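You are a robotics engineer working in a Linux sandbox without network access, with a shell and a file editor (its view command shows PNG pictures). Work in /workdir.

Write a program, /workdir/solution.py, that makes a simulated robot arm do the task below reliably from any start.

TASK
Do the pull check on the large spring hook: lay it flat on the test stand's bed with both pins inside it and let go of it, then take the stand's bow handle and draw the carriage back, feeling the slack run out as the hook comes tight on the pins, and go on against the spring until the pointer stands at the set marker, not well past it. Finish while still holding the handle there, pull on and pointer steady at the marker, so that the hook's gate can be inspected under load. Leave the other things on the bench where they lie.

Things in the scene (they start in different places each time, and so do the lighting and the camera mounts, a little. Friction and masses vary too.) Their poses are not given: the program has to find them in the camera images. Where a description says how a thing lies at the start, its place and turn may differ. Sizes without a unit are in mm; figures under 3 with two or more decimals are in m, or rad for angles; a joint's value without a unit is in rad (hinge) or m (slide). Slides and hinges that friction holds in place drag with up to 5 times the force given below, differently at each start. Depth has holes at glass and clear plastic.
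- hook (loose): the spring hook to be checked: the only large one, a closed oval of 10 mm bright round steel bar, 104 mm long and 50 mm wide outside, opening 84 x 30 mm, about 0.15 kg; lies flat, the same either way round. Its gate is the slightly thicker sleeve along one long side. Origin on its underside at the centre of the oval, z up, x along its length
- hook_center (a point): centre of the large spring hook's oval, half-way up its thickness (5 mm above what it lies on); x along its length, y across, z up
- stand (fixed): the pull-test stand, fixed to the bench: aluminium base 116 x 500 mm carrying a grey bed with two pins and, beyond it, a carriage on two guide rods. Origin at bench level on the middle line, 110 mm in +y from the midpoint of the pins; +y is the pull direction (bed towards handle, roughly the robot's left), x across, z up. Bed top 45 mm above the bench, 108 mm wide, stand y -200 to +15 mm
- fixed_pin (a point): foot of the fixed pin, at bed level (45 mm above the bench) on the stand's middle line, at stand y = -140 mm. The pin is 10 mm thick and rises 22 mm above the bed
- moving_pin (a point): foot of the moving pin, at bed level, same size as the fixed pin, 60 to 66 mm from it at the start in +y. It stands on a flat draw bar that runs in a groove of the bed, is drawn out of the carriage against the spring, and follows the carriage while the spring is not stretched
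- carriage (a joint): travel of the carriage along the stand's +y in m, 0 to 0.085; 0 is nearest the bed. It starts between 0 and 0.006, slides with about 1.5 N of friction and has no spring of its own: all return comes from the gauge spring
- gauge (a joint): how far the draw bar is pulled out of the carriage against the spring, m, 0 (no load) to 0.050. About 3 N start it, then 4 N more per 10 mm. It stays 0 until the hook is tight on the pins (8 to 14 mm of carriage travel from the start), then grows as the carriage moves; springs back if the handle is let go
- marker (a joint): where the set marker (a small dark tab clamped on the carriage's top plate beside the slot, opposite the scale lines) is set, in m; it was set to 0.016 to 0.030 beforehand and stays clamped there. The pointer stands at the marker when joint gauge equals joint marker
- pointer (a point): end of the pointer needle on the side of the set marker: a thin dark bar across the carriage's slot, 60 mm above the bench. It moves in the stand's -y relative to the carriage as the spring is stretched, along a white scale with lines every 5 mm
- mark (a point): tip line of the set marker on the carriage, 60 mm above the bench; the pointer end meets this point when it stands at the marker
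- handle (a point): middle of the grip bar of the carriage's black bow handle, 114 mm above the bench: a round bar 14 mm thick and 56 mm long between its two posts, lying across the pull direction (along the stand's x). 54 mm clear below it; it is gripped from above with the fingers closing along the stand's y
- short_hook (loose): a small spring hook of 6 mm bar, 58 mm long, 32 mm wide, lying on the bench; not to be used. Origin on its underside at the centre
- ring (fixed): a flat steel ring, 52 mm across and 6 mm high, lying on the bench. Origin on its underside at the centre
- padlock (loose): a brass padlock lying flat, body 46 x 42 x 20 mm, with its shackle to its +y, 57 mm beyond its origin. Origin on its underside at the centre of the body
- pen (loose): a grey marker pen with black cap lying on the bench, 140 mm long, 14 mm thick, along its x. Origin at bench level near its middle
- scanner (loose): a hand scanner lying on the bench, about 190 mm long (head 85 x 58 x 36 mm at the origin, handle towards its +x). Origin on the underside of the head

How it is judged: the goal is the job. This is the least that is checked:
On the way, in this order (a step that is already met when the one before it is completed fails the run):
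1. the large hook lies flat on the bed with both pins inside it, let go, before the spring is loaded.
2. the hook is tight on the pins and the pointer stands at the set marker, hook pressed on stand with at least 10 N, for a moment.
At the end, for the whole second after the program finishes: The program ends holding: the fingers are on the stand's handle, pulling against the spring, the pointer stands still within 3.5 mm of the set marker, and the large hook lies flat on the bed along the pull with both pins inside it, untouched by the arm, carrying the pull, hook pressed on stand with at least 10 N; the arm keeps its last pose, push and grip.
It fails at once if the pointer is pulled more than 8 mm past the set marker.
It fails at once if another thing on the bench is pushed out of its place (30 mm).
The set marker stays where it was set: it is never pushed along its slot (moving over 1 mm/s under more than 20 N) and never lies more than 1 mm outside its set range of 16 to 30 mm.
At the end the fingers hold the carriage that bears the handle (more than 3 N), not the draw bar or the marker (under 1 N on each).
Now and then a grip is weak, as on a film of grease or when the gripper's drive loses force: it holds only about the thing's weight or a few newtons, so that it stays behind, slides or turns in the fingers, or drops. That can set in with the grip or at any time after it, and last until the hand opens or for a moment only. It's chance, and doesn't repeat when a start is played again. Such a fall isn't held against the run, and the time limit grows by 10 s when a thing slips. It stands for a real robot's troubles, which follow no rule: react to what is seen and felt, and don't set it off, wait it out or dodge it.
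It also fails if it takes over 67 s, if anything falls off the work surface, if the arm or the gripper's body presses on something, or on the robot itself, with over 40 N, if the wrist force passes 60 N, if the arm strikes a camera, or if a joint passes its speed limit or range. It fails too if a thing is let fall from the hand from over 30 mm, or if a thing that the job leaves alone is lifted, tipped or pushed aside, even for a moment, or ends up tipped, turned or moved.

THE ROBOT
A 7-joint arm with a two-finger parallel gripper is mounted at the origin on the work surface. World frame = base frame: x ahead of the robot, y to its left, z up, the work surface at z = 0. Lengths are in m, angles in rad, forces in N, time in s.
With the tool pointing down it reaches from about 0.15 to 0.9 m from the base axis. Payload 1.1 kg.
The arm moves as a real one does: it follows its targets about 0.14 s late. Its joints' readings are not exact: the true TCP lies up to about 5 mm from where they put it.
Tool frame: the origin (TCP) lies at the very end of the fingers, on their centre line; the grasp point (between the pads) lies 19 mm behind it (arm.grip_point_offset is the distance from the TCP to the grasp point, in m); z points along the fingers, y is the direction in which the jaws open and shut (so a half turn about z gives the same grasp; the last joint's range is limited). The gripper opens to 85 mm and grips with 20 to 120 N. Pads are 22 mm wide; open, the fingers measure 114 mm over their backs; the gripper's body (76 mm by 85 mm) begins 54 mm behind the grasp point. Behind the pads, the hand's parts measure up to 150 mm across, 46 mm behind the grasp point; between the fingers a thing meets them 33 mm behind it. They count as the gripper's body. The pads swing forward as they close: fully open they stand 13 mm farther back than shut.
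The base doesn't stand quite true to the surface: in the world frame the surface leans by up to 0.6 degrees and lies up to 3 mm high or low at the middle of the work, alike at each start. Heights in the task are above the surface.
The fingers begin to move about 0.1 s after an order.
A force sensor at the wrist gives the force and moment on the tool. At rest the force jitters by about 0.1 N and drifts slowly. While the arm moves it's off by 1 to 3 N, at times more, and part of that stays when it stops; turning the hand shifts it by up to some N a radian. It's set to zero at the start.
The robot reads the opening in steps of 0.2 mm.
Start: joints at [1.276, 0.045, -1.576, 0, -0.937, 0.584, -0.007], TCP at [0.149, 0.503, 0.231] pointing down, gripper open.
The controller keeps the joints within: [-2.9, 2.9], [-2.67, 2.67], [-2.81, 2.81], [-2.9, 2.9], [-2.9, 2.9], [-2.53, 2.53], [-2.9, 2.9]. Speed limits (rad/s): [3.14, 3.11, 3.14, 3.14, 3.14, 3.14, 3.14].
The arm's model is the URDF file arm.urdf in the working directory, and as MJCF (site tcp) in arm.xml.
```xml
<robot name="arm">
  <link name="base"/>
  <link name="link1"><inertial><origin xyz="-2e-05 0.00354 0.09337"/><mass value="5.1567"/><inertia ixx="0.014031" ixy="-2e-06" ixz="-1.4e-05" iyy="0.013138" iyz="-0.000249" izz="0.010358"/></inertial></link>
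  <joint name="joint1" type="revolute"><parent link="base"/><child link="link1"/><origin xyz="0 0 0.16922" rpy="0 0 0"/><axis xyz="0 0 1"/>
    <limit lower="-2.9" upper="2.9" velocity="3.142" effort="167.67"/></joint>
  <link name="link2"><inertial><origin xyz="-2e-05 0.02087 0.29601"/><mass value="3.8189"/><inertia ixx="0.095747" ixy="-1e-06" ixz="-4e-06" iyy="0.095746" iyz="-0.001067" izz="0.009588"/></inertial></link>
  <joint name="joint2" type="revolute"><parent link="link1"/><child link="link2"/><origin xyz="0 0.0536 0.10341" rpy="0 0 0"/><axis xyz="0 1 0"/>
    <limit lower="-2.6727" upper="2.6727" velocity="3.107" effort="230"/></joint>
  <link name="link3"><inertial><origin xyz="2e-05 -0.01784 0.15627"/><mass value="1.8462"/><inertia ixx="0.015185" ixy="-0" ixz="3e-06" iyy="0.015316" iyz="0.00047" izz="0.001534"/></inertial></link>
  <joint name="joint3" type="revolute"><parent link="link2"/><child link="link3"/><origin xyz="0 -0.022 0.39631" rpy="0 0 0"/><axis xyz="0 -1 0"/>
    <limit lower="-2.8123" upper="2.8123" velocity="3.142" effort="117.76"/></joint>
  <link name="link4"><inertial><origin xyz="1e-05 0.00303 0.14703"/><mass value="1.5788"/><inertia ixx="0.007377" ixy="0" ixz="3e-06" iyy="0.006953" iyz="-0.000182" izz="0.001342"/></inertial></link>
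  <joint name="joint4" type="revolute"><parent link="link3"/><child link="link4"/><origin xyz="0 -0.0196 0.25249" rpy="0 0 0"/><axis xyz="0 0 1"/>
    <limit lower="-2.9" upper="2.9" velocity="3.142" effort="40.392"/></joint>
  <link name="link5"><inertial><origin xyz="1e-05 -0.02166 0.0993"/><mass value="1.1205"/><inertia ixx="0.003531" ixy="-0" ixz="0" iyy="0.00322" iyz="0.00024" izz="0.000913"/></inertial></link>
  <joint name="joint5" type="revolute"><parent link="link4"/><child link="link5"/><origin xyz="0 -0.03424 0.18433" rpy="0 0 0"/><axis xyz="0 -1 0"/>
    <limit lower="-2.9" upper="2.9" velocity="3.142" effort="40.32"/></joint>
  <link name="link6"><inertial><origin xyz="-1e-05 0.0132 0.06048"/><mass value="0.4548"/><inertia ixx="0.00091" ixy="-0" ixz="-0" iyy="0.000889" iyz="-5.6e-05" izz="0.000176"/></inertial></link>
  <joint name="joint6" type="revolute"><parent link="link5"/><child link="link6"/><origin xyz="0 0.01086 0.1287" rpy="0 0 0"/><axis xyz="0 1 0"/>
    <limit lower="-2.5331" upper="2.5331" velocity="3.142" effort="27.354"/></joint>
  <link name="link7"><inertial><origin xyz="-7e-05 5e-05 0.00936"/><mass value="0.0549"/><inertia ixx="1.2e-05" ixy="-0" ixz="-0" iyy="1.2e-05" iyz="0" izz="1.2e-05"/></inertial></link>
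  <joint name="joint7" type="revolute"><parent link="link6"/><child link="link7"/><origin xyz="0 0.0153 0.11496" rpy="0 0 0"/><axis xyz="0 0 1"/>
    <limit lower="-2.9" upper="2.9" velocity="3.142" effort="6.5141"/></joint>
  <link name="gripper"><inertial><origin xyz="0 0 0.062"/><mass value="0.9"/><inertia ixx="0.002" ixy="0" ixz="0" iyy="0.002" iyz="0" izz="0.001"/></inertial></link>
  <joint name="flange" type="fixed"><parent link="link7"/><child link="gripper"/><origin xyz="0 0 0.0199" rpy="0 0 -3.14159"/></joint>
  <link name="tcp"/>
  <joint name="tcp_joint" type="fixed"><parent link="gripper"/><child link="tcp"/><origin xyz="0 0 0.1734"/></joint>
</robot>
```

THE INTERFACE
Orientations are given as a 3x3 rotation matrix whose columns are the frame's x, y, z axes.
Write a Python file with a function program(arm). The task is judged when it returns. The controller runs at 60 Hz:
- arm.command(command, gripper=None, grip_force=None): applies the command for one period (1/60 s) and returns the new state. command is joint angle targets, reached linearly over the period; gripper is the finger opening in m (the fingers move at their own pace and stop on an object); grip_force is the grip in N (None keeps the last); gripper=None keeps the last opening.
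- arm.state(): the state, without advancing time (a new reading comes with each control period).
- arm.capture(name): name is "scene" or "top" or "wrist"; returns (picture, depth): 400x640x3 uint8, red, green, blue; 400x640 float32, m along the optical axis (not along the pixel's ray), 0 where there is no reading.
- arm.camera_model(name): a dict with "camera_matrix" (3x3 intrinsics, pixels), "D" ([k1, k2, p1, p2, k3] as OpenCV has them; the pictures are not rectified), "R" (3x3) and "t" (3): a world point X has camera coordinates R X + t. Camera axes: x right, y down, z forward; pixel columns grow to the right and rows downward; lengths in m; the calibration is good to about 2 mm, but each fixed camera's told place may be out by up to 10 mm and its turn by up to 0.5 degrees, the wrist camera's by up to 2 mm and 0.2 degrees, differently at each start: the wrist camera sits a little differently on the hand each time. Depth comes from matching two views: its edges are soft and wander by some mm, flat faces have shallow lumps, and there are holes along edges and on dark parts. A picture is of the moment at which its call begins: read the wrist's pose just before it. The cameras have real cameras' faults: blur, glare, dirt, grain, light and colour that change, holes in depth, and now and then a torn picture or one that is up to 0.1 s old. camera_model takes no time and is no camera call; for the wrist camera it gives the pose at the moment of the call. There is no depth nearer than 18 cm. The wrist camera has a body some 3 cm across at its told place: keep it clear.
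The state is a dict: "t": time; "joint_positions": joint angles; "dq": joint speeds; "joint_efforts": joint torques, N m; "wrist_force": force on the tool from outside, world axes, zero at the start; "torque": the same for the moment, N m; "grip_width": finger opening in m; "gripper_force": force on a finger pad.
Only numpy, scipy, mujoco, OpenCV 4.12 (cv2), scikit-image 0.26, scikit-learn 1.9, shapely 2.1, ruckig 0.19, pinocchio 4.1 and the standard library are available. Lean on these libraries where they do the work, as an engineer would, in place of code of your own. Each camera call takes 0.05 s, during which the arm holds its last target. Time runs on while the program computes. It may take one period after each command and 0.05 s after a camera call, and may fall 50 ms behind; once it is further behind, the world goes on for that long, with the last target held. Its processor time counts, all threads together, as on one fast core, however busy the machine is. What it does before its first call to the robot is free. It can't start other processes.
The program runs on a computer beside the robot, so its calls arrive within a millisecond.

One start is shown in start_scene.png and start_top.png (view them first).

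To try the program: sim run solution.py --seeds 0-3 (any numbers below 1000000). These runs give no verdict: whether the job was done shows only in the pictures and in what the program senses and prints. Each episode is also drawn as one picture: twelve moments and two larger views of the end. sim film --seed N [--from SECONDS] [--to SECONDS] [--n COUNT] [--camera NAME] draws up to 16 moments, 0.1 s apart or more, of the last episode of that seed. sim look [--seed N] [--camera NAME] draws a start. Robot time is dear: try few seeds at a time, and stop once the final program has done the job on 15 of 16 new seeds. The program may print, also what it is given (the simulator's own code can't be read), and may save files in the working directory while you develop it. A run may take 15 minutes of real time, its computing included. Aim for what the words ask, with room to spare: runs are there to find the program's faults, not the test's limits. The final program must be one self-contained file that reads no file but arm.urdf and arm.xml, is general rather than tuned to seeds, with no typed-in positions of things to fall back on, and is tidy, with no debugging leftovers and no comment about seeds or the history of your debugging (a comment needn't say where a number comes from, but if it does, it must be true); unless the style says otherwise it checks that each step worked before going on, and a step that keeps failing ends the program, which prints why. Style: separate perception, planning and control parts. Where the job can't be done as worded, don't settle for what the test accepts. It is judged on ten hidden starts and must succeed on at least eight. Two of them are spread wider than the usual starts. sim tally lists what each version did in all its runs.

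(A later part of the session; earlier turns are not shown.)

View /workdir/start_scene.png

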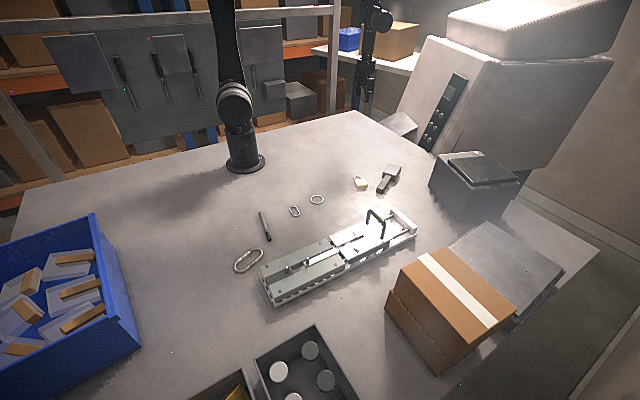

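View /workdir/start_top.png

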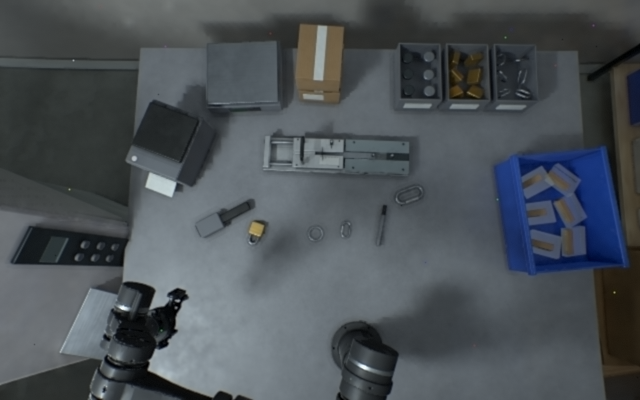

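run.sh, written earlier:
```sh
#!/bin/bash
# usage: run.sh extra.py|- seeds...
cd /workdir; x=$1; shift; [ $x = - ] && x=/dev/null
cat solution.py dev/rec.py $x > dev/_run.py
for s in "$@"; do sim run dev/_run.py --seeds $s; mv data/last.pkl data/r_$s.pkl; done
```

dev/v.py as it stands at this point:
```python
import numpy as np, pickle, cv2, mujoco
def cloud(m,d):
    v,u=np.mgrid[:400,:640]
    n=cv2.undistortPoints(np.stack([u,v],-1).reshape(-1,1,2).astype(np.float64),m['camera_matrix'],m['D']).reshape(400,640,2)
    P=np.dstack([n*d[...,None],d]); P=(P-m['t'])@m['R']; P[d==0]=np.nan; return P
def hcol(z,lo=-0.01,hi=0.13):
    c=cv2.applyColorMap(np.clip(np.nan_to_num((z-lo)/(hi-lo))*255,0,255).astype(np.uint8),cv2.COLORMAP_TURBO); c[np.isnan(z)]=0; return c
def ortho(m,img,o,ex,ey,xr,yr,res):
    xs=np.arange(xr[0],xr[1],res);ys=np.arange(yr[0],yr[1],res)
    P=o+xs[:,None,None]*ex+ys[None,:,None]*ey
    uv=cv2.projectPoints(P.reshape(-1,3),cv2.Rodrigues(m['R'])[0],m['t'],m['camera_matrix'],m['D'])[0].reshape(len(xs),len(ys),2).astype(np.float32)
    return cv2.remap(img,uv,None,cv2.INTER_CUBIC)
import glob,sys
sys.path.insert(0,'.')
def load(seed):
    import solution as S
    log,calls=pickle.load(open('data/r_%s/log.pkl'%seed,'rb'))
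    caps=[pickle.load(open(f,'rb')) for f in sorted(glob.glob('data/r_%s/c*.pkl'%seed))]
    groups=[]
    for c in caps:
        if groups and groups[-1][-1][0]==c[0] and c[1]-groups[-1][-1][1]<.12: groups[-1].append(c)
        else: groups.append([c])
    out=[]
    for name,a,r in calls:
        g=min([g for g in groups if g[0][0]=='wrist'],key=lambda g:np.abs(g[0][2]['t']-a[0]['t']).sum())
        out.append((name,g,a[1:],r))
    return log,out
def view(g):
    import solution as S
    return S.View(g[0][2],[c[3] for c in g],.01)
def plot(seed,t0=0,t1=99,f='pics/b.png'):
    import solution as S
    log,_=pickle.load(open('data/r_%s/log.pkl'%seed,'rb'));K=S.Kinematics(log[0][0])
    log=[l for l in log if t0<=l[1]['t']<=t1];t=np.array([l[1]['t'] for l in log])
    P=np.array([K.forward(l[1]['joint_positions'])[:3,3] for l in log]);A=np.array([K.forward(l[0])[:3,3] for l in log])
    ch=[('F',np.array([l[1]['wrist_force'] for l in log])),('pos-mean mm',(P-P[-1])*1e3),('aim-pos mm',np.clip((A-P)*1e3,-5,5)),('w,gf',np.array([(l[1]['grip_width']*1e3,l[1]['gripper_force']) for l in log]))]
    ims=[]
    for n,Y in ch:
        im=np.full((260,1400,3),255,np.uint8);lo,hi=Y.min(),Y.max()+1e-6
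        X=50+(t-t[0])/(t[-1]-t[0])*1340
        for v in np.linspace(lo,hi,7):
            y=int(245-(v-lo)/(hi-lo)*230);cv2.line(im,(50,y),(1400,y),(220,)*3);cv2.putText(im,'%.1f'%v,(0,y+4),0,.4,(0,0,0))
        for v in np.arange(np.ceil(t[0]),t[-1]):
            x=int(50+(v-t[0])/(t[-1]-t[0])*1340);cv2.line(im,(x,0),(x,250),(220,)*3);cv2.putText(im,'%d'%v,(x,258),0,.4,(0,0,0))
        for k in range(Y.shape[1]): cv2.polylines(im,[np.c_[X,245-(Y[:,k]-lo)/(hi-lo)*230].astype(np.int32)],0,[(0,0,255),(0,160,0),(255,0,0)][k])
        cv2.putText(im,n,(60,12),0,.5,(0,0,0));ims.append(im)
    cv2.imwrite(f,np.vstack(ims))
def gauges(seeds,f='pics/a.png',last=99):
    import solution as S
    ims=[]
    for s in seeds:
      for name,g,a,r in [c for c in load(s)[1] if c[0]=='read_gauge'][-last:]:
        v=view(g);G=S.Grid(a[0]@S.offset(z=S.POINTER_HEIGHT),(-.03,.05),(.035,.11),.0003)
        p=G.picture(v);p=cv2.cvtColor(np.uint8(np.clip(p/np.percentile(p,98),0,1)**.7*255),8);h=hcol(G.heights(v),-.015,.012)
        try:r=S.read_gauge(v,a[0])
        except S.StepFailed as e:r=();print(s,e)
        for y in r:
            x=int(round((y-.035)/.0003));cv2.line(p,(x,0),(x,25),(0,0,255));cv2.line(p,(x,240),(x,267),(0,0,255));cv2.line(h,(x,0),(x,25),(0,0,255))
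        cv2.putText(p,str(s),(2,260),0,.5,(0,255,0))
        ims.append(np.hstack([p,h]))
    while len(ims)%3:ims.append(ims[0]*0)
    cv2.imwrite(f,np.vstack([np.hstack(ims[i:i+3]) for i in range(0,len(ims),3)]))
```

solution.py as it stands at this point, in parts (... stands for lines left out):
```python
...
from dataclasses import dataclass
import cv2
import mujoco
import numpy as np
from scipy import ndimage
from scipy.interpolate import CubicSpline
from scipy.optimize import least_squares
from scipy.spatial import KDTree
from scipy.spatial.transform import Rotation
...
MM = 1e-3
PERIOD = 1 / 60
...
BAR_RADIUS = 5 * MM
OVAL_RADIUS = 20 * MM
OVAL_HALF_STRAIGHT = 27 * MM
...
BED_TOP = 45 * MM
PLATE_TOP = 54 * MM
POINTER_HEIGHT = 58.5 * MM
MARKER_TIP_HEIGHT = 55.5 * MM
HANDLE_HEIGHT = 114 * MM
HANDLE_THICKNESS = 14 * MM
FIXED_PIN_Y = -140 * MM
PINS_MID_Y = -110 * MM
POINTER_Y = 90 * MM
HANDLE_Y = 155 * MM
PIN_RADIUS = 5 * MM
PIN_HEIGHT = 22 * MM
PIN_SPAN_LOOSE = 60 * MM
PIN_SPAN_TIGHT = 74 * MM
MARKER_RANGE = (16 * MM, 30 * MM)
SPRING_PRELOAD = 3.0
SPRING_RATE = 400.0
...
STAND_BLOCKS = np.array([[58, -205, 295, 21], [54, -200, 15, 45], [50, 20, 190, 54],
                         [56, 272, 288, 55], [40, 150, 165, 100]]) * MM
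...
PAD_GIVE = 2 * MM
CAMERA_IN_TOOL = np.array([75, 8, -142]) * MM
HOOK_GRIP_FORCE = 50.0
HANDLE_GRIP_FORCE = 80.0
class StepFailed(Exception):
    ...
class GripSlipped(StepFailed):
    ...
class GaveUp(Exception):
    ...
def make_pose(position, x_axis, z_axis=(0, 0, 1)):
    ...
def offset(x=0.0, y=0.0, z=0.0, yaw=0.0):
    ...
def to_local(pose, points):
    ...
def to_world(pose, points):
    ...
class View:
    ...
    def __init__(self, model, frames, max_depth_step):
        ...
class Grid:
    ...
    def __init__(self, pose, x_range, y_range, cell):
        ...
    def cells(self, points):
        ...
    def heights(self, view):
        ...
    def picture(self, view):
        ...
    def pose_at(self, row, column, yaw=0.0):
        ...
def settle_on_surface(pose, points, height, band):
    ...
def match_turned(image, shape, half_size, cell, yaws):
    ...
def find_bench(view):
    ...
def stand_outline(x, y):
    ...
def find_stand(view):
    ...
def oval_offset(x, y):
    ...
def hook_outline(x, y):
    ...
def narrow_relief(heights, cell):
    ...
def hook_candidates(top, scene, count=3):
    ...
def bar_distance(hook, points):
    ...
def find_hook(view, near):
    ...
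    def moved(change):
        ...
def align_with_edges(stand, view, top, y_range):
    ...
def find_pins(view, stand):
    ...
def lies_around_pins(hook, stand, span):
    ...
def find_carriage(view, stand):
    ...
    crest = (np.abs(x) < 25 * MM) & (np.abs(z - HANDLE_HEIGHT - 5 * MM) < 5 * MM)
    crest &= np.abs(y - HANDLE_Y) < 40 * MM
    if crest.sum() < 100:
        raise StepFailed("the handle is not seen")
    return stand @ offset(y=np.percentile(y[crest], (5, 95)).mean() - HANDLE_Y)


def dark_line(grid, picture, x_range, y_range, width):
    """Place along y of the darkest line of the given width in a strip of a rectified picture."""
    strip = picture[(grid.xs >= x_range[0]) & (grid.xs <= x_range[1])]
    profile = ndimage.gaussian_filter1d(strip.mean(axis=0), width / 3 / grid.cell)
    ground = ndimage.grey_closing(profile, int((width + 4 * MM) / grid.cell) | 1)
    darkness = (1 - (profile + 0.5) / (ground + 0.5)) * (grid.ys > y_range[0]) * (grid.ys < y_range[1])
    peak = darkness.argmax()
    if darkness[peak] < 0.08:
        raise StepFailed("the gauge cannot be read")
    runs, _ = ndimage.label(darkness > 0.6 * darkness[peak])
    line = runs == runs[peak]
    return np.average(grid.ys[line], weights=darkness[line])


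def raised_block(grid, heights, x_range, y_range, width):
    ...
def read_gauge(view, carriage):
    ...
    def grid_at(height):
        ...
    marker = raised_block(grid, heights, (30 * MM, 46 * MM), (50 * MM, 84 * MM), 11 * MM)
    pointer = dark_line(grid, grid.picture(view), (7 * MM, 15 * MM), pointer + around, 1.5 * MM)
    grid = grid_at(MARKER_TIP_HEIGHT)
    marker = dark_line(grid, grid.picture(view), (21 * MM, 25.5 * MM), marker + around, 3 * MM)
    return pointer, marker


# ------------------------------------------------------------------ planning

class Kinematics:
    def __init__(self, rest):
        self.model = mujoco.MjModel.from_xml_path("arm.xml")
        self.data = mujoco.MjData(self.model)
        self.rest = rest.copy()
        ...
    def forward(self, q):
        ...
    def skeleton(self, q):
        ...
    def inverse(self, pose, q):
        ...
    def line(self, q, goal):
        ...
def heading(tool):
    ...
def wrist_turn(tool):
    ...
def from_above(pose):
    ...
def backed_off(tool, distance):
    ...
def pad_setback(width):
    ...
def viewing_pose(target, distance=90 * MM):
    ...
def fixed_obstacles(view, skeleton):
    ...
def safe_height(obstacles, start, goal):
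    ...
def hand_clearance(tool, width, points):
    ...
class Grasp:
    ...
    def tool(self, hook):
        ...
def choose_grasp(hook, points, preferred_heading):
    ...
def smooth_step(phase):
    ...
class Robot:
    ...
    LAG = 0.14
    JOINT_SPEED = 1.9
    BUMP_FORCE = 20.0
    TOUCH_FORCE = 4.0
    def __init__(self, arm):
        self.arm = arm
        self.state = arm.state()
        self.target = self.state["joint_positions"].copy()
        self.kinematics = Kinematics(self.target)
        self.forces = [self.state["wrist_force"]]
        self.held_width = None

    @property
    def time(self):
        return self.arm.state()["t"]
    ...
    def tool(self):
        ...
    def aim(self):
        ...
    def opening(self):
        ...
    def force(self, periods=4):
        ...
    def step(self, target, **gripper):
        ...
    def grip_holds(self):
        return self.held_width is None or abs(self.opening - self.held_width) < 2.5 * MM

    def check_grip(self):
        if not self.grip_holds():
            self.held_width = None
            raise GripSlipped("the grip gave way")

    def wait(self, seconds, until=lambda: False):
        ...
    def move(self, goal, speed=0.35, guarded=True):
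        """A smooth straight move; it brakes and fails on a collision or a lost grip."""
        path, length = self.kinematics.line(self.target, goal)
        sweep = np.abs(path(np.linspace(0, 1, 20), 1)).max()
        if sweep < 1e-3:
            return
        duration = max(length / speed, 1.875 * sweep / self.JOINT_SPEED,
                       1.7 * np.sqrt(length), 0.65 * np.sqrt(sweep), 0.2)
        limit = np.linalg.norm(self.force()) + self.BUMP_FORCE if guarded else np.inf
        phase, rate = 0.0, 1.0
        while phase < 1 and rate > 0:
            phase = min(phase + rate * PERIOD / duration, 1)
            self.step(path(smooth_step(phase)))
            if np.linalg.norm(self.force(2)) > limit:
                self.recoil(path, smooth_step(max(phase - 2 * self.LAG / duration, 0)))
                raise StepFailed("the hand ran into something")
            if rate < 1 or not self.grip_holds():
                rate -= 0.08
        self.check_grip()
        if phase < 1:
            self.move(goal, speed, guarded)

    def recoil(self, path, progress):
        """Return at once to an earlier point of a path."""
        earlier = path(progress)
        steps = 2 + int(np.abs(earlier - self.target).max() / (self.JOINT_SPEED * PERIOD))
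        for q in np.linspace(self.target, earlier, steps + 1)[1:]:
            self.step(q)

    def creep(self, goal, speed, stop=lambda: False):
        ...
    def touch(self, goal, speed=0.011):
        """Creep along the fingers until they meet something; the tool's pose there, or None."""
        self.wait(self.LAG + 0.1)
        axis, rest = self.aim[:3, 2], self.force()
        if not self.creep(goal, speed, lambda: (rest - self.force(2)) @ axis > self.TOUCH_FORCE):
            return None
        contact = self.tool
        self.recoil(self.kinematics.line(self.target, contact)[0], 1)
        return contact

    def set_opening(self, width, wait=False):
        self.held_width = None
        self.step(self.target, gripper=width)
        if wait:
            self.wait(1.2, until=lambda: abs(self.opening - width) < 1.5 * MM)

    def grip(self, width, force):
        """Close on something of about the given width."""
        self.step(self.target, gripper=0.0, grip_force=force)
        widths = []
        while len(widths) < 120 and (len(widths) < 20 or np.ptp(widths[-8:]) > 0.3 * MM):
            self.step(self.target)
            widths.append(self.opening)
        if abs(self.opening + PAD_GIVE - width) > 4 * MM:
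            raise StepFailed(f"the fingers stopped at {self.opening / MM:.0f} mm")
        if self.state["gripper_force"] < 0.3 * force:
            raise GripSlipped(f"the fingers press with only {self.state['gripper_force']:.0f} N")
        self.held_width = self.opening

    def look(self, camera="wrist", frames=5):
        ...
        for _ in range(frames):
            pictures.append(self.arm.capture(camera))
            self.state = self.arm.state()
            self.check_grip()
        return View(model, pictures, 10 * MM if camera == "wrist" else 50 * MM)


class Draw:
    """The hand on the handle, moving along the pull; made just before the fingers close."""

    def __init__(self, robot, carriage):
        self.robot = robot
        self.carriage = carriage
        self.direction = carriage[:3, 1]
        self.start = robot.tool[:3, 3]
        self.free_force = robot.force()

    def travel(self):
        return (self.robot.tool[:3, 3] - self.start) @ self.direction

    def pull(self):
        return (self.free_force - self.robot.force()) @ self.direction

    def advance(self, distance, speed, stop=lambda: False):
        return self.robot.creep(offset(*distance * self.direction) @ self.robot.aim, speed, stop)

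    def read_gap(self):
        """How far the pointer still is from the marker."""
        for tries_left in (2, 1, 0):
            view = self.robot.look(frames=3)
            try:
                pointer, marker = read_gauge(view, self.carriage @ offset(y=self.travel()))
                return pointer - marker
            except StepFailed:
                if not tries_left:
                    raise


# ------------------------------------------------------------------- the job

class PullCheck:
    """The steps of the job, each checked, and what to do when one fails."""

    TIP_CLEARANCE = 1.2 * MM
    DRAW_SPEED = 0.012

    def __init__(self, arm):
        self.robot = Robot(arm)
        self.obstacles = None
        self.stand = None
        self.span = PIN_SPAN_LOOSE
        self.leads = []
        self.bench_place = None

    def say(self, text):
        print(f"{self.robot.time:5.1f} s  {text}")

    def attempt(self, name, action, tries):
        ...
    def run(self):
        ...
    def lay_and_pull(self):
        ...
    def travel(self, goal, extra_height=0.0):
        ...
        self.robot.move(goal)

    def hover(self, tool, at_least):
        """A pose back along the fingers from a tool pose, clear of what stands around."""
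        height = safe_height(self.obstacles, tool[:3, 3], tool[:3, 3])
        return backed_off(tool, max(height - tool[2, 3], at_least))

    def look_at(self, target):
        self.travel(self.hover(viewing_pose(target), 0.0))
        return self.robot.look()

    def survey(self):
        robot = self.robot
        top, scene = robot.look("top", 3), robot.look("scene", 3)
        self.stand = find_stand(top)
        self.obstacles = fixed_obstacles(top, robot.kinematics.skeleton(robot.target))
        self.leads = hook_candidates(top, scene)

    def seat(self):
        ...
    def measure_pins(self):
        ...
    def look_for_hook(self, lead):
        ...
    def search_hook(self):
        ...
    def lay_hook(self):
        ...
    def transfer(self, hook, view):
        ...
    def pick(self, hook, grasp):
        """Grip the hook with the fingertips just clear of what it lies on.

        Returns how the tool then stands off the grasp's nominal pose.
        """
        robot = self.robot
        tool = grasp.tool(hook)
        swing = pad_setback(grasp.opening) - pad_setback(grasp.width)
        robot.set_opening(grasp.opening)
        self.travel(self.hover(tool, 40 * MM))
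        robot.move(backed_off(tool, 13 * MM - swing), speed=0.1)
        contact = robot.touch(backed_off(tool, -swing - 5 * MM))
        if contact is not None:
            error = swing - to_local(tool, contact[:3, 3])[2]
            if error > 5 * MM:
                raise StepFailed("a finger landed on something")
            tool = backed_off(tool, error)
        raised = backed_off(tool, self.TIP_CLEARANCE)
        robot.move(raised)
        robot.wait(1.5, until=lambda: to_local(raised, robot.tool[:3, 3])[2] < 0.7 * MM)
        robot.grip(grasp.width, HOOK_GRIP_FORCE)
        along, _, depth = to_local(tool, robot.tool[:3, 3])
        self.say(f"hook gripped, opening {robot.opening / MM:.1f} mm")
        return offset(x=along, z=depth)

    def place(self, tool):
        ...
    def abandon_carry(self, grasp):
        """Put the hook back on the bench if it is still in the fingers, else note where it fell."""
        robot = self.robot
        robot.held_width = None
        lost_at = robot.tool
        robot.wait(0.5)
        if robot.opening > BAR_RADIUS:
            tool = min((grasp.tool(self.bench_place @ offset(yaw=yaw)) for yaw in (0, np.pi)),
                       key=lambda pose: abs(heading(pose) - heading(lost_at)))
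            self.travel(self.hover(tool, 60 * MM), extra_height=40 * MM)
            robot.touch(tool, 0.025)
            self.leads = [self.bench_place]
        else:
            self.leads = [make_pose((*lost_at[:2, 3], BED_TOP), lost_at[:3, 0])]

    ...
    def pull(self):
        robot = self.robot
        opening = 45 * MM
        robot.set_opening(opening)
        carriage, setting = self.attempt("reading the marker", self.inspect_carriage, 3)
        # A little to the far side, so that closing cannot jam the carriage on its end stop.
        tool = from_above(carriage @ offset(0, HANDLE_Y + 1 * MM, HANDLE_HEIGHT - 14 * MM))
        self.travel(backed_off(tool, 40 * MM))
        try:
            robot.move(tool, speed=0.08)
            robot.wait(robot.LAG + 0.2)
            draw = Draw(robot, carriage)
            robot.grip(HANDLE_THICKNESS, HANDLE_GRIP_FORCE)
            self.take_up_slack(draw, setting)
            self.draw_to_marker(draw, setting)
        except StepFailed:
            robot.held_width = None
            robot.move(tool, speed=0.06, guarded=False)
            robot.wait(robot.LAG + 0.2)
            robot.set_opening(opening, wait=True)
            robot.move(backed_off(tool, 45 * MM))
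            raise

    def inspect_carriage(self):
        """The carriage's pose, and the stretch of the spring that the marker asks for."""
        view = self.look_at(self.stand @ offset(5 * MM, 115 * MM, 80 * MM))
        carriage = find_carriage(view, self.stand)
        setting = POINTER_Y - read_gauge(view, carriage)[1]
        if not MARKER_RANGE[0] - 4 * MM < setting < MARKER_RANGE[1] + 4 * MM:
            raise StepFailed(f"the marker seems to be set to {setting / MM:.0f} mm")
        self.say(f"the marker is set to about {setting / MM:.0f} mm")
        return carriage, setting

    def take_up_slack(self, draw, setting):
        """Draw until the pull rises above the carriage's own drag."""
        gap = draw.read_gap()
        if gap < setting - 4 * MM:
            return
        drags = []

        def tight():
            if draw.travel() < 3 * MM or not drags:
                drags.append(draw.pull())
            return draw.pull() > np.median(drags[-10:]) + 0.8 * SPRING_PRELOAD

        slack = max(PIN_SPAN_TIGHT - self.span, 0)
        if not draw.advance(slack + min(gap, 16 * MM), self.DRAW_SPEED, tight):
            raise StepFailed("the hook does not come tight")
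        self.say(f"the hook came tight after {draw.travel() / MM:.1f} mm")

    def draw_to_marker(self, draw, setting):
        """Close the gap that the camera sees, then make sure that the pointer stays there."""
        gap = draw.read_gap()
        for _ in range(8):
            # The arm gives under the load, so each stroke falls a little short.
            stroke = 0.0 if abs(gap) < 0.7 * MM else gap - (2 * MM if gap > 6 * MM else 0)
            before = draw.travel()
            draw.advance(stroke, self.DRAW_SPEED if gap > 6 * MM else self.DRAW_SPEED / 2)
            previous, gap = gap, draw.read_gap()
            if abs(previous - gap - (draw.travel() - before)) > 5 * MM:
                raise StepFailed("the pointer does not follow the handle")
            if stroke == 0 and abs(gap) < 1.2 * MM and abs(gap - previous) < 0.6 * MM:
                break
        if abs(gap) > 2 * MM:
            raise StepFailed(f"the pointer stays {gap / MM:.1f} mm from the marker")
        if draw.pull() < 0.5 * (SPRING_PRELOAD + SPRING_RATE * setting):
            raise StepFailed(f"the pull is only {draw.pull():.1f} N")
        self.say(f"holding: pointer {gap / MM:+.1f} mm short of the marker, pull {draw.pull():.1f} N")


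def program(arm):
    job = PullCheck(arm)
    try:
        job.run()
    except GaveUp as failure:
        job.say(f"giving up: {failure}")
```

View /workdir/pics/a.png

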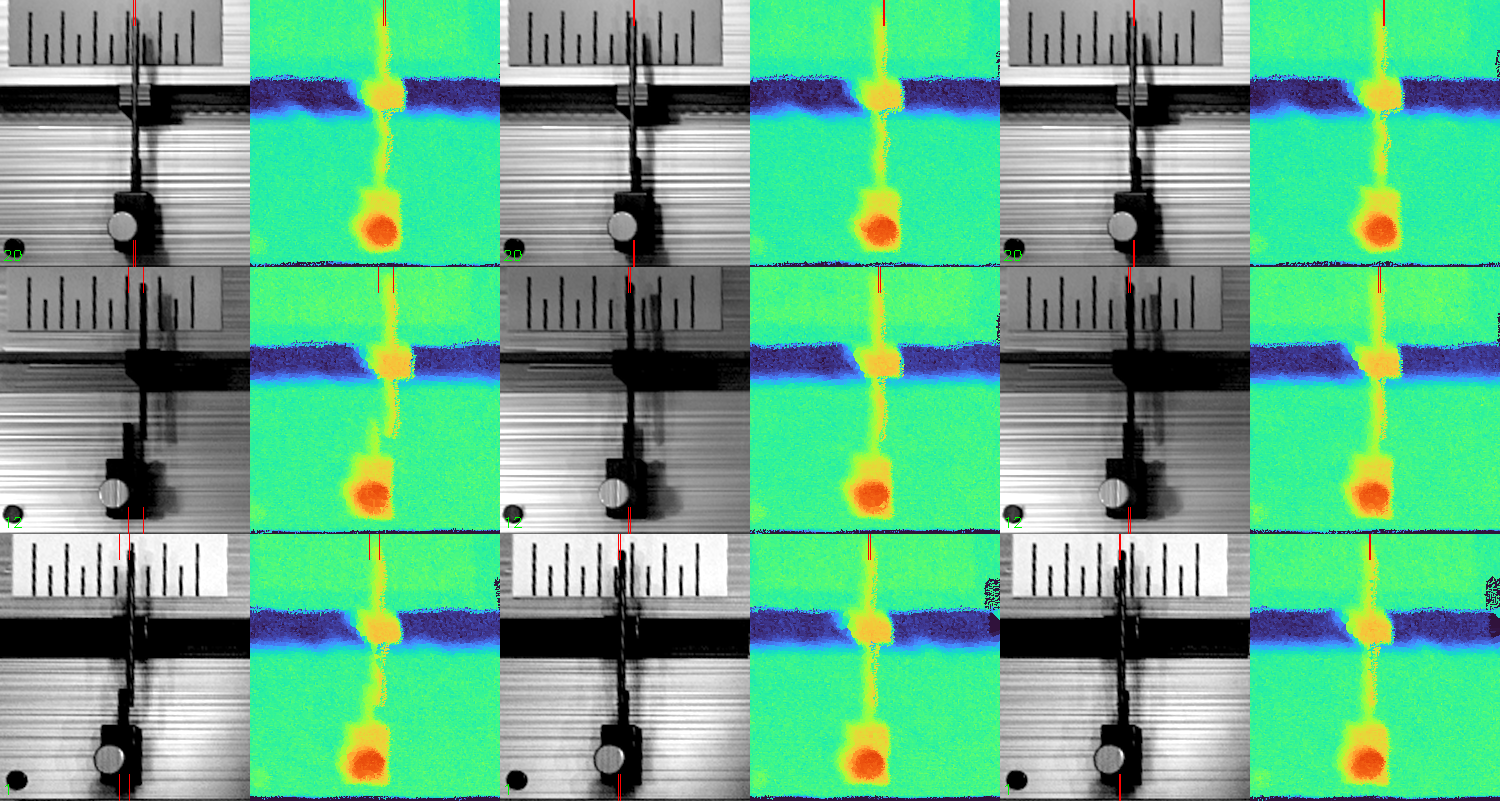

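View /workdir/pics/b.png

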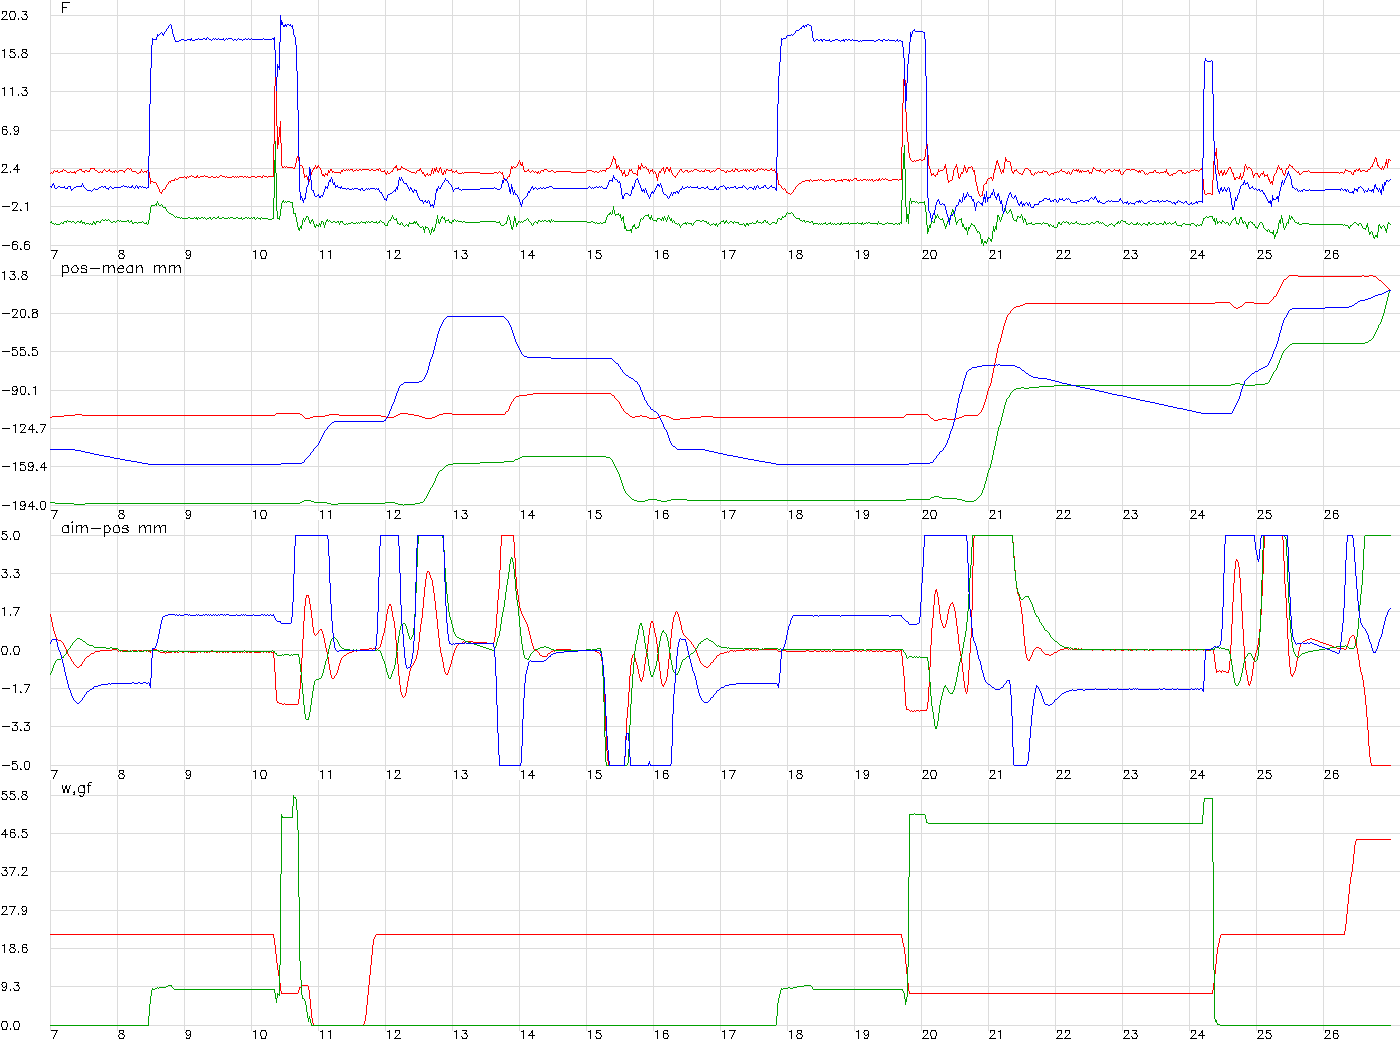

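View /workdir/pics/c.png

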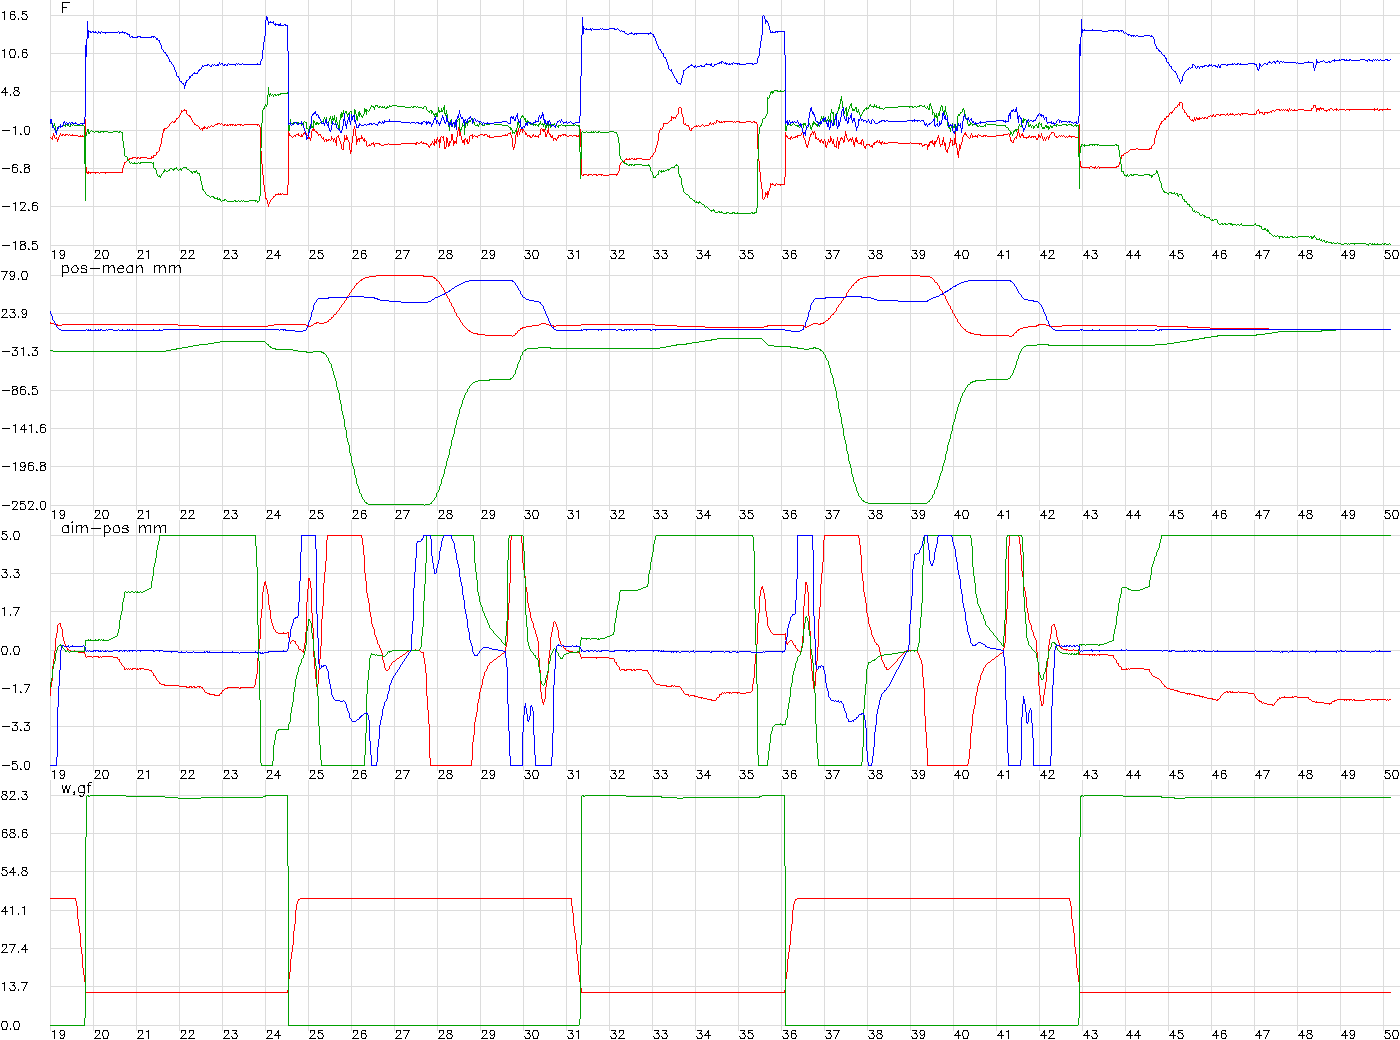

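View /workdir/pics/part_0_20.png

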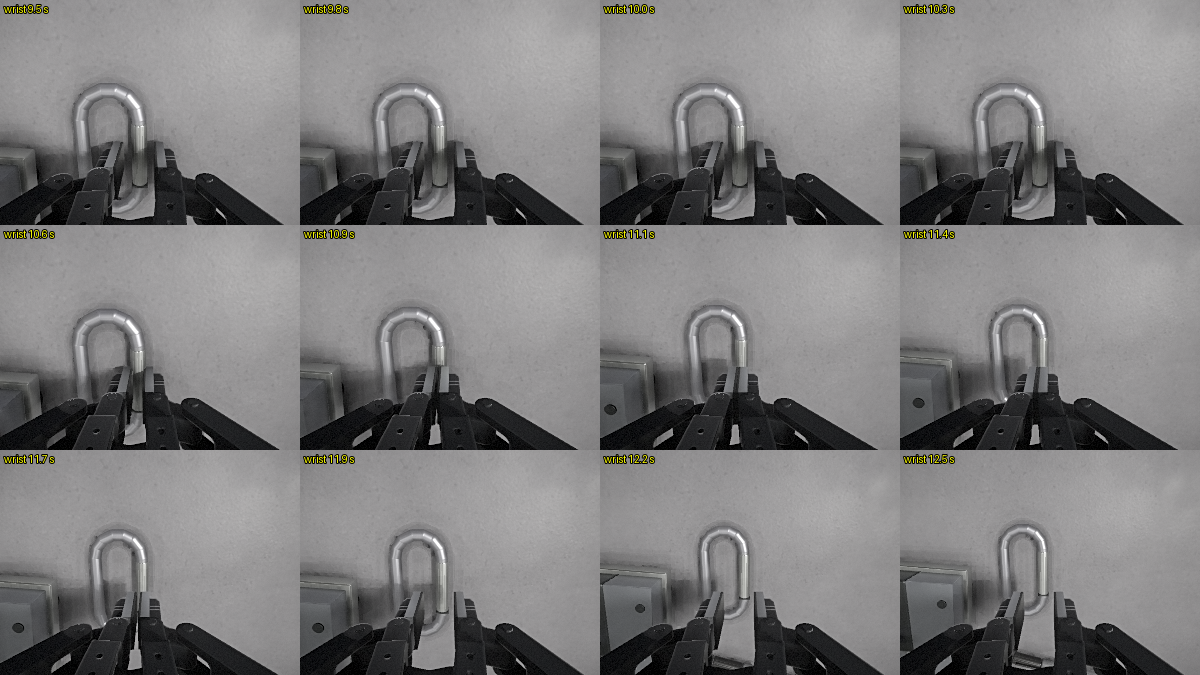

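```bash
cd /workdir; cat > dev/gs.py <<'E'
import sys;sys.path.insert(0,'dev')
from v import *
from solution import *
np.set_printoptions(suppress=True,precision=1,linewidth=200)
for s in sys.argv[1:]:
  for name,g,a,r in load(s)[1]:
    if name!='read_gauge':continue
    v=view(g);G=Grid(a[0]@offset(z=POINTER_HEIGHT),(-.01,.05),(.03,.115),.0004);H=G.heights(v)
    p,m=r
    pb=raised_block(G,H,(-.004,.004),(.045,.1),.01);pn=raised_block(G,H,(.007,.015),(.045,.1),.003);mb=raised_block(G,H,(.03,.046),(.05,.084),.011)
    print(s,np.array([p,m,p-m])*1e3,'block,needle,body rel',np.array([pb-p,pn-p,mb-m])*1e3)
E
python3 dev/gs.py 21 20 12 1
```

```text
21 [90.4 62.2 28.2] block,needle,body rel [ 0.8 -0.  -1. ]
21 [90.8 62.7 28.1] block,needle,body rel [-0.  -0.8 -1.9]
21 [88.4 63.1 25.4] block,needle,body rel [-0.  -0.8 -1.9]
21 [74.  63.7 10.3] block,needle,body rel [-0.  -1.2 -2.5]
21 [71.6 63.7  7.9] block,needle,body rel [ 0.4 -1.2 -2.5]
20 [91.2 74.6 16.6] block,needle,body rel [-0.4  0.  -0.6]
20 [91.2 75.1 16.1] block,needle,body rel [-0.4 -0.8 -1.1]
20 [90.  75.2 14.9] block,needle,body rel [-0.4 -0.8 -1.2]
20 [79.2 75.   4.2] block,needle,body rel [ 0.4 -0.4 -1. ]
20 [75.6 74.8  0.8] block,needle,body rel [-0.  -0.4 -0.8]
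20 [74.8 75.2 -0.3] block,needle,body rel [ 0.4 -0.4 -1.2]
20 [74.8 75.2 -0.3] block,needle,body rel [ 0.4 -0.  -1.2]
12 [91.  73.2 17.8] block,needle,body rel [ 0.2 -0.6 -1.2]
12 [91. 73. 18.] block,needle,body rel [ 0.2  0.2 -1. ]
12 [90.2 73.2 17. ] block,needle,body rel [ 0.2  0.2 -1.6]
12 [78.  73.4  4.6] block,needle,body rel [ 0.   0.  -1.8]
12 [74.  73.4  0.7] block,needle,body rel [ 0.4 -0.  -1.8]
12 [74.  73.4  0.6] block,needle,body rel [ 0.4 -0.  -1.8]
1 [90.7 68.8 21.8] block,needle,body rel [ 0.5  0.1 -0. ]
1 [92.  70.6 21.4] block,needle,body rel [ 0.8 -0.  -0.2]
1 [92.  70.6 21.4] block,needle,body rel [ 0.8 -0.  -0.2]
1 [87.6 70.6 17. ] block,needle,body rel [ 0.8 -0.4 -0.2]
1 [90.6 68.4 22.2] block,needle,body rel [ 0.6  0.6 -0. ]
1 [92.2 70.6 21.5] block,needle,body rel [ 0.6 -0.6 -0.2]
1 [92.  70.6 21.4] block,needle,body rel [ 0.8 -0.  -0.2]
1 [83.4 70.6 12.8] block,needle,body rel [ 1.  -0.2 -0.2]
1 [91.  68.6 22.4] block,needle,body rel [ 0.2 -0.2 -0.2]
1 [92.  70.6 21.4] block,needle,body rel [ 0.8 -0.  -0.2]
1 [92.  70.6 21.4] block,needle,body rel [ 0.8 -0.  -0.2]
1 [78.6 70.8  7.8] block,needle,body rel [ 1.  -0.2 -0.4]
1 [73.8 70.6  3.2] block,needle,body rel [ 0.6 -0.2 -0.2]
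1 [71.  70.4  0.6] block,needle,body rel [ 1.  -0.2 -0. ]
1 [71.  70.6  0.5] block,needle,body rel [ 1.  -0.6 -0.6]
```

```bash
cd /workdir; python3 - <<'E'
s=open('solution.py').read()
def rep(a,b):
    global s
    assert s.count(a)==1,a
    s=s.replace(a,b)
def span(a,b,new):
    global s
    i=s.index(a);j=s.index(b,i);s=s[:i]+new+s[j:]
span('def dark_line','# ------------------------------------------------------------------ planning','''def dark_line(grid, picture, x_range, near, width):
    """Place along y of a dark line in a strip of a rectified picture; near, if none is close."""
    strip = picture[(grid.xs >= x_range[0]) & (grid.xs <= x_range[1])]
    profile = ndimage.gaussian_filter1d(strip.mean(axis=0), width / 3 / grid.cell)
    ground = ndimage.grey_closing(profile, int((width + 4 * MM) / grid.cell) | 1)
    darkness = (1 - (profile + 0.5) / (ground + 0.5)) * (np.abs(grid.ys - near) < 4.5 * MM)
    peak = darkness.argmax()
    if darkness[peak] < 0.08 or abs(grid.ys[peak] - near) > 3.2 * MM:
        return near
    runs, _ = ndimage.label(darkness > 0.6 * darkness[peak])
    line = runs == runs[peak]
    return np.average(grid.ys[line], weights=darkness[line])


def raised_block(grid, heights, x_range, y_range, width):
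    """Place along y, and rise, of a block of the given width in a strip of a height map."""
    profile = heights[(grid.xs >= x_range[0]) & (grid.xs <= x_range[1])].mean(axis=0)
    response = -ndimage.gaussian_filter1d(profile, width / 2.5 / grid.cell, order=2)
    response[(grid.ys < y_range[0]) | (grid.ys > y_range[1])] = -np.inf
    peak = response.argmax()
    place = grid.ys[peak]
    return place, profile[peak] - np.interp([place - width, place + width], grid.ys, profile).max()


def read_gauge(view, carriage):
    """Places of pointer and marker along the carriage's y, or None if they are not both seen.

    Depth tells the parts from their shadows; the picture, rectified at each
    part's own height, then places them finely.
    """
    def grid_at(height):
        return Grid(carriage @ offset(z=height), (-10 * MM, 50 * MM), (30 * MM, 115 * MM), 0.4 * MM)

    grid = grid_at(POINTER_HEIGHT)
    if grid.cells(view.points)[0].sum() < 1000:
        return None
    heights = grid.heights(view)
    block, block_rise = raised_block(grid, heights, (-4 * MM, 4 * MM), (45 * MM, 100 * MM), 10 * MM)
    tab, tab_rise = raised_block(grid, heights, (30 * MM, 46 * MM), (50 * MM, 84 * MM), 11 * MM)
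    if block_rise < 6 * MM or tab_rise < 3 * MM:
        return None
    strip = (7 * MM, 15 * MM)
    needle, _ = raised_block(grid, heights, strip, (block - 4 * MM, block + 4 * MM), 3 * MM)
    pointer = np.median([block, needle, dark_line(grid, grid.picture(view), strip, block, 1.5 * MM)])
    grid = grid_at(MARKER_TIP_HEIGHT)
    return pointer, dark_line(grid, grid.picture(view), (21 * MM, 25.5 * MM), tab, 3 * MM)


''')
rep('''        self.held_width = None

    @property
    def time''','''        self.held_width = None
        self.least_grip_force = 0.0

    @property
    def time''')
rep('''        return self.held_width is None or abs(self.opening - self.held_width) < 2.5 * MM
''','''        return self.held_width is None or (abs(self.opening - self.held_width) < 3.5 * MM
                                           and self.state["gripper_force"] >= self.least_grip_force)
''')
rep('''    def grip(self, width, force):
        """Close on something of about the given width."""''','''    def grip(self, width, force, least_force=0.0):
        """Close on something of about the given width, and watch the grip from then on."""''')
rep('''        self.held_width = self.opening
''','''        self.held_width, self.least_grip_force = self.opening, least_force
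''')
rep('''        contact = self.tool
        self.recoil(self.kinematics.line(self.target, contact)[0], 1)
        return contact
''','''        contact = self.tool
        self.halt()
        return contact

    def halt(self):
        """Stay where the arm is, instead of catching up with its target."""
        self.recoil(self.state["joint_positions"])

    def lift_to(self, goal):
        """Rise a little along the fingers; the target must lead to get the joints unstuck."""
        self.creep(backed_off(goal, 8 * MM), 0.02,
                   lambda: to_local(goal, self.tool[:3, 3])[2] < 0.3 * MM)
        self.recoil(self.kinematics.inverse(goal, self.target))
''')
span('    def recoil','    def creep','''    def recoil(self, joints):
        """Set the target to nearby joint angles as fast as the joints allow."""
        steps = 2 + int(np.abs(joints - self.target).max() / (self.JOINT_SPEED * PERIOD))
        for q in np.linspace(self.target, joints, steps + 1)[1:]:
            self.step(q)

''')
rep("self.recoil(path, smooth_step(max(phase - 2 * self.LAG / duration, 0)))","self.recoil(path(smooth_step(max(phase - 2 * self.LAG / duration, 0))))")
rep('''        raised = backed_off(tool, self.TIP_CLEARANCE)
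        robot.move(raised)
        robot.wait(1.5, until=lambda: to_local(raised, robot.tool[:3, 3])[2] < 0.7 * MM)
''','''        robot.lift_to(backed_off(tool, self.TIP_CLEARANCE))
''')
rep("key=lambda pose: abs(heading(pose) - heading(lost_at)))","key=lambda pose: abs(wrist_turn(pose)) > 2.6)")
rep("robot.touch(tool, 0.025)","robot.touch(tool, 0.02)")
span('class Draw:','# ------------------------------------------------------------------- the job','''class Draw:
    """The hand on the handle, moving along the pull; made just before the fingers close.

    It keeps track of the gap between pointer and marker: once the hook is
    tight, the gap shrinks by as much as the hand travels.
    """

    def __init__(self, robot, carriage, gap, slack):
        self.robot = robot
        self.carriage = carriage
        self.direction = carriage[:3, 1]
        self.start = robot.tool[:3, 3]
        self.free_force = robot.force()
        self.slack = slack
        self.known_gap, self.known_at = gap, 0.0
        self.seen = True

    def travel(self):
        return (self.robot.tool[:3, 3] - self.start) @ self.direction

    def pull(self):
        return (self.free_force - self.robot.force()) @ self.direction

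    def advance(self, distance, speed, stop=lambda: False):
        return self.robot.creep(offset(*distance * self.direction) @ self.robot.aim, speed, stop)

    def expected_gap(self):
        return self.known_gap - (max(self.travel(), self.slack) - max(self.known_at, self.slack))

    def read_gap(self):
        """The gap as the camera sees it; by the hand's travel only if the gauge is hidden."""
        for _ in range(2):
            view = self.robot.look(frames=3)
            reading = read_gauge(view, self.carriage @ offset(y=self.travel()))
            self.seen = reading is not None
            if self.seen and abs(reading[0] - reading[1] - self.expected_gap()) < 5 * MM:
                self.known_gap, self.known_at = reading[0] - reading[1], self.travel()
                return self.known_gap
        if self.seen:
            raise StepFailed("the pointer does not follow the handle")
        return self.expected_gap()


''')
rep('''carriage, setting = self.attempt("reading the marker", self.inspect_carriage, 3)''','''carriage, pointer, marker = self.attempt("reading the gauge", self.inspect_carriage, 3)''')
rep('''            draw = Draw(robot, carriage)
            robot.grip(HANDLE_THICKNESS, HANDLE_GRIP_FORCE)
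            self.take_up_slack(draw, setting)
            self.draw_to_marker(draw, setting)
''','''            draw = Draw(robot, carriage, pointer - marker, max(PIN_SPAN_TIGHT - self.span, 0))
            robot.grip(HANDLE_THICKNESS, HANDLE_GRIP_FORCE, least_force=0.3 * HANDLE_GRIP_FORCE)
            # After a slip, the carriage's drag may have kept the spring a little stretched.
            if pointer > POINTER_Y - 3 * MM:
                self.take_up_slack(draw)
            self.draw_to_marker(draw, POINTER_Y - marker)
''')
span('    def inspect_carriage','def program','''    def inspect_carriage(self):
        """The carriage's pose, and the places of pointer and marker on it."""
        view = self.look_at(self.stand @ offset(5 * MM, 115 * MM, 80 * MM) @ self.next_viewpoint())
        carriage = find_carriage(view, self.stand)
        reading = read_gauge(view, carriage)
        if reading is None:
            raise StepFailed("pointer and marker are not seen")
        setting = POINTER_Y - reading[1]
        if not MARKER_RANGE[0] - 4 * MM < setting < MARKER_RANGE[1] + 4 * MM:
            raise StepFailed(f"the marker seems to be set to {setting / MM:.0f} mm")
        self.say(f"the marker is set to about {setting / MM:.0f} mm")
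        return carriage, *reading

    def take_up_slack(self, draw):
        """Draw until the pull rises above the carriage's own drag."""
        drags = []

        def tight():
            if draw.travel() < 3.5 * MM or not drags:
                drags.append(draw.pull())
                return False
            return draw.pull() > np.median(drags[-8:]) + 0.8 * SPRING_PRELOAD

        if not draw.advance(draw.slack + draw.known_gap, self.DRAW_SPEED, tight):
            raise StepFailed("the hook does not come tight")
        self.say(f"the hook came tight after {draw.travel() / MM:.1f} mm")
        draw.slack = np.clip(draw.travel(), max(draw.slack - 2 * MM, 0), draw.slack + 2 * MM)

    def draw_to_marker(self, draw, setting):
        """Close the gap that the camera sees, then make sure that the pointer stays there."""
        gap = draw.read_gap()
        for _ in range(8):
            arrived = abs(gap) < 0.7 * MM
            if gap > 6 * MM:
                draw.advance(gap - 1 * MM, self.DRAW_SPEED)
            elif not arrived:
                draw.advance(gap, self.DRAW_SPEED / 2)
            previous, gap = gap, draw.read_gap()
            if arrived and abs(gap - previous) < 0.6 * MM:
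                break
        if abs(gap) > 2 * MM:
            raise StepFailed(f"the pointer stays {gap / MM:.1f} mm from the marker")
        self.robot.wait(PERIOD)
        if draw.pull() < 0.5 * (SPRING_PRELOAD + SPRING_RATE * setting):
            raise StepFailed(f"the pull is only {draw.pull():.1f} N")
        self.say(f"holding with {draw.pull():.1f} N, pointer {abs(gap) / MM:.1f} mm from the marker"
                 + ("" if draw.seen else " by the hand's travel (the gauge is hidden)"))


''')
rep(' @ self.next_viewpoint())',')')
rep('''    def look_at(self, target):
        self.travel(self.hover(viewing_pose(target), 0.0))
''','''    def look_at(self, target):
        """A wrist view; a repeated one is taken from a little aside, away from glare or dirt."""
        tool = self.hover(viewing_pose(target), 0.0)
        if np.linalg.norm((tool - self.robot.aim)[:3, 3]) < 2 * MM:
            tool = tool @ offset(-10 * MM, 20 * MM, -10 * MM)
        self.travel(tool)
''')
open('solution.py','w').write(s)
E
sed -i 's/try:r=S.read_gauge(v,a\[0\])/try:r=S.read_gauge(v,a[0]) or ()/' dev/v.py
dev/py "
for s in (21,20,12,1):
  print([np.round(np.subtract(S.read_gauge(view(g),a[0]),r)*1e3,1).tolist() for n,g,a,r in load(s)[1] if n=='read_gauge'])"
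dev/run.sh - 1 10 11 19; dev/py "gauges([1,10,11,19],last=3);plot(10,5)"
```

```text
[[-0.0, -1.0], [-0.0, -1.3], [-0.0, -1.1], [-0.1, -1.1], [-0.2, -1.3]]
[[0.0, 0.0], [-0.4, 0.0], [-0.4, 0.0], [0.0, 0.0], [-0.0, 0.0], [0.0, 0.0], [0.0, 0.0]]
[[0.0, 0.0], [0.2, 0.0], [0.2, 0.0], [0.0, 0.3], [0.0, 0.2], [0.0, 0.3]]
[[0.1, 0.0], [0.0, 0.0], [0.0, 0.0], [0.0, 0.0], [0.6, 0.0], [0.0, 0.0], [0.0, 0.0], [0.0, 0.0], [0.0, 0.0], [0.0, 0.0], [0.0, 0.0], [0.0, 0.0], [0.0, 0.0], [0.0, 0.0], [0.0, 0.0]]
seed 1: ran (28.75 s, 1.45 s of it while the program computed)
  peaks (forces smoothed over 0.04 s; joint_speed as a share of its limit): {'wrist_N': 20.89, 'joint_speed': 0.55}
  printed:
      3.5 s  pins found, 61.1 mm apart
      9.2 s  hook gripped, opening 47.3 mm
     15.7 s  the hook lies flat around both pins
     17.9 s  the marker is set to about 21 mm
     21.2 s  the hook came tight after 10.8 mm
     27.4 s  holding with 18.5 N, pointer 0.2 mm from the marker
seed 1 drawn, picture: /workdir/pics/film_22_1.png
1 run
seed 10: ran (27.62 s, 1.38 s of it while the program computed)
  peaks (forces smoothed over 0.04 s; joint_speed as a share of its limit): {'wrist_N': 19.04, 'joint_speed': 0.55}
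  printed:
      3.7 s  pins found, 62.1 mm apart
      9.2 s  hook gripped, opening 47.3 mm
     15.4 s  the hook lies flat around both pins
     17.6 s  the marker is set to about 17 mm
     20.6 s  the hook came tight after 9.7 mm
     26.2 s  holding with 16.3 N, pointer 0.0 mm from the marker
seed 10 drawn, picture: /workdir/pics/film_23_10.png
1 run
seed 11: ran (28.7 s, 1.38 s of it while the program computed)
  peaks (forces smoothed over 0.04 s; joint_speed as a share of its limit): {'wrist_N': 23.38, 'joint_speed': 0.54}
  printed:
      4.0 s  pins found, 59.6 mm apart
      9.6 s  hook gripped, opening 47.3 mm
     15.7 s  the hook lies flat around both pins
     17.9 s  the marker is set to about 28 mm
     21.4 s  the hook came tight after 13.9 mm
     27.3 s  holding with 18.4 N, pointer 0.5 mm from the marker
seed 11 drawn, picture: /workdir/pics/film_24_11.png
1 run
seed 19: ran (28.66 s, 1.34 s of it while the program computed)
  peaks (forces smoothed over 0.04 s; joint_speed as a share of its limit): {'wrist_N': 20.29, 'joint_speed': 0.55}
  printed:
      3.6 s  pins found, 60.5 mm apart
      9.2 s  hook gripped, opening 47.5 mm
     15.5 s  the hook lies flat around both pins
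     17.7 s  the marker is set to about 24 mm
     20.8 s  the hook came tight after 11.1 mm
     27.3 s  holding with 16.5 N, pointer 0.1 mm from the marker
seed 19 drawn, picture: /workdir/pics/film_25_19.png
1 run
```

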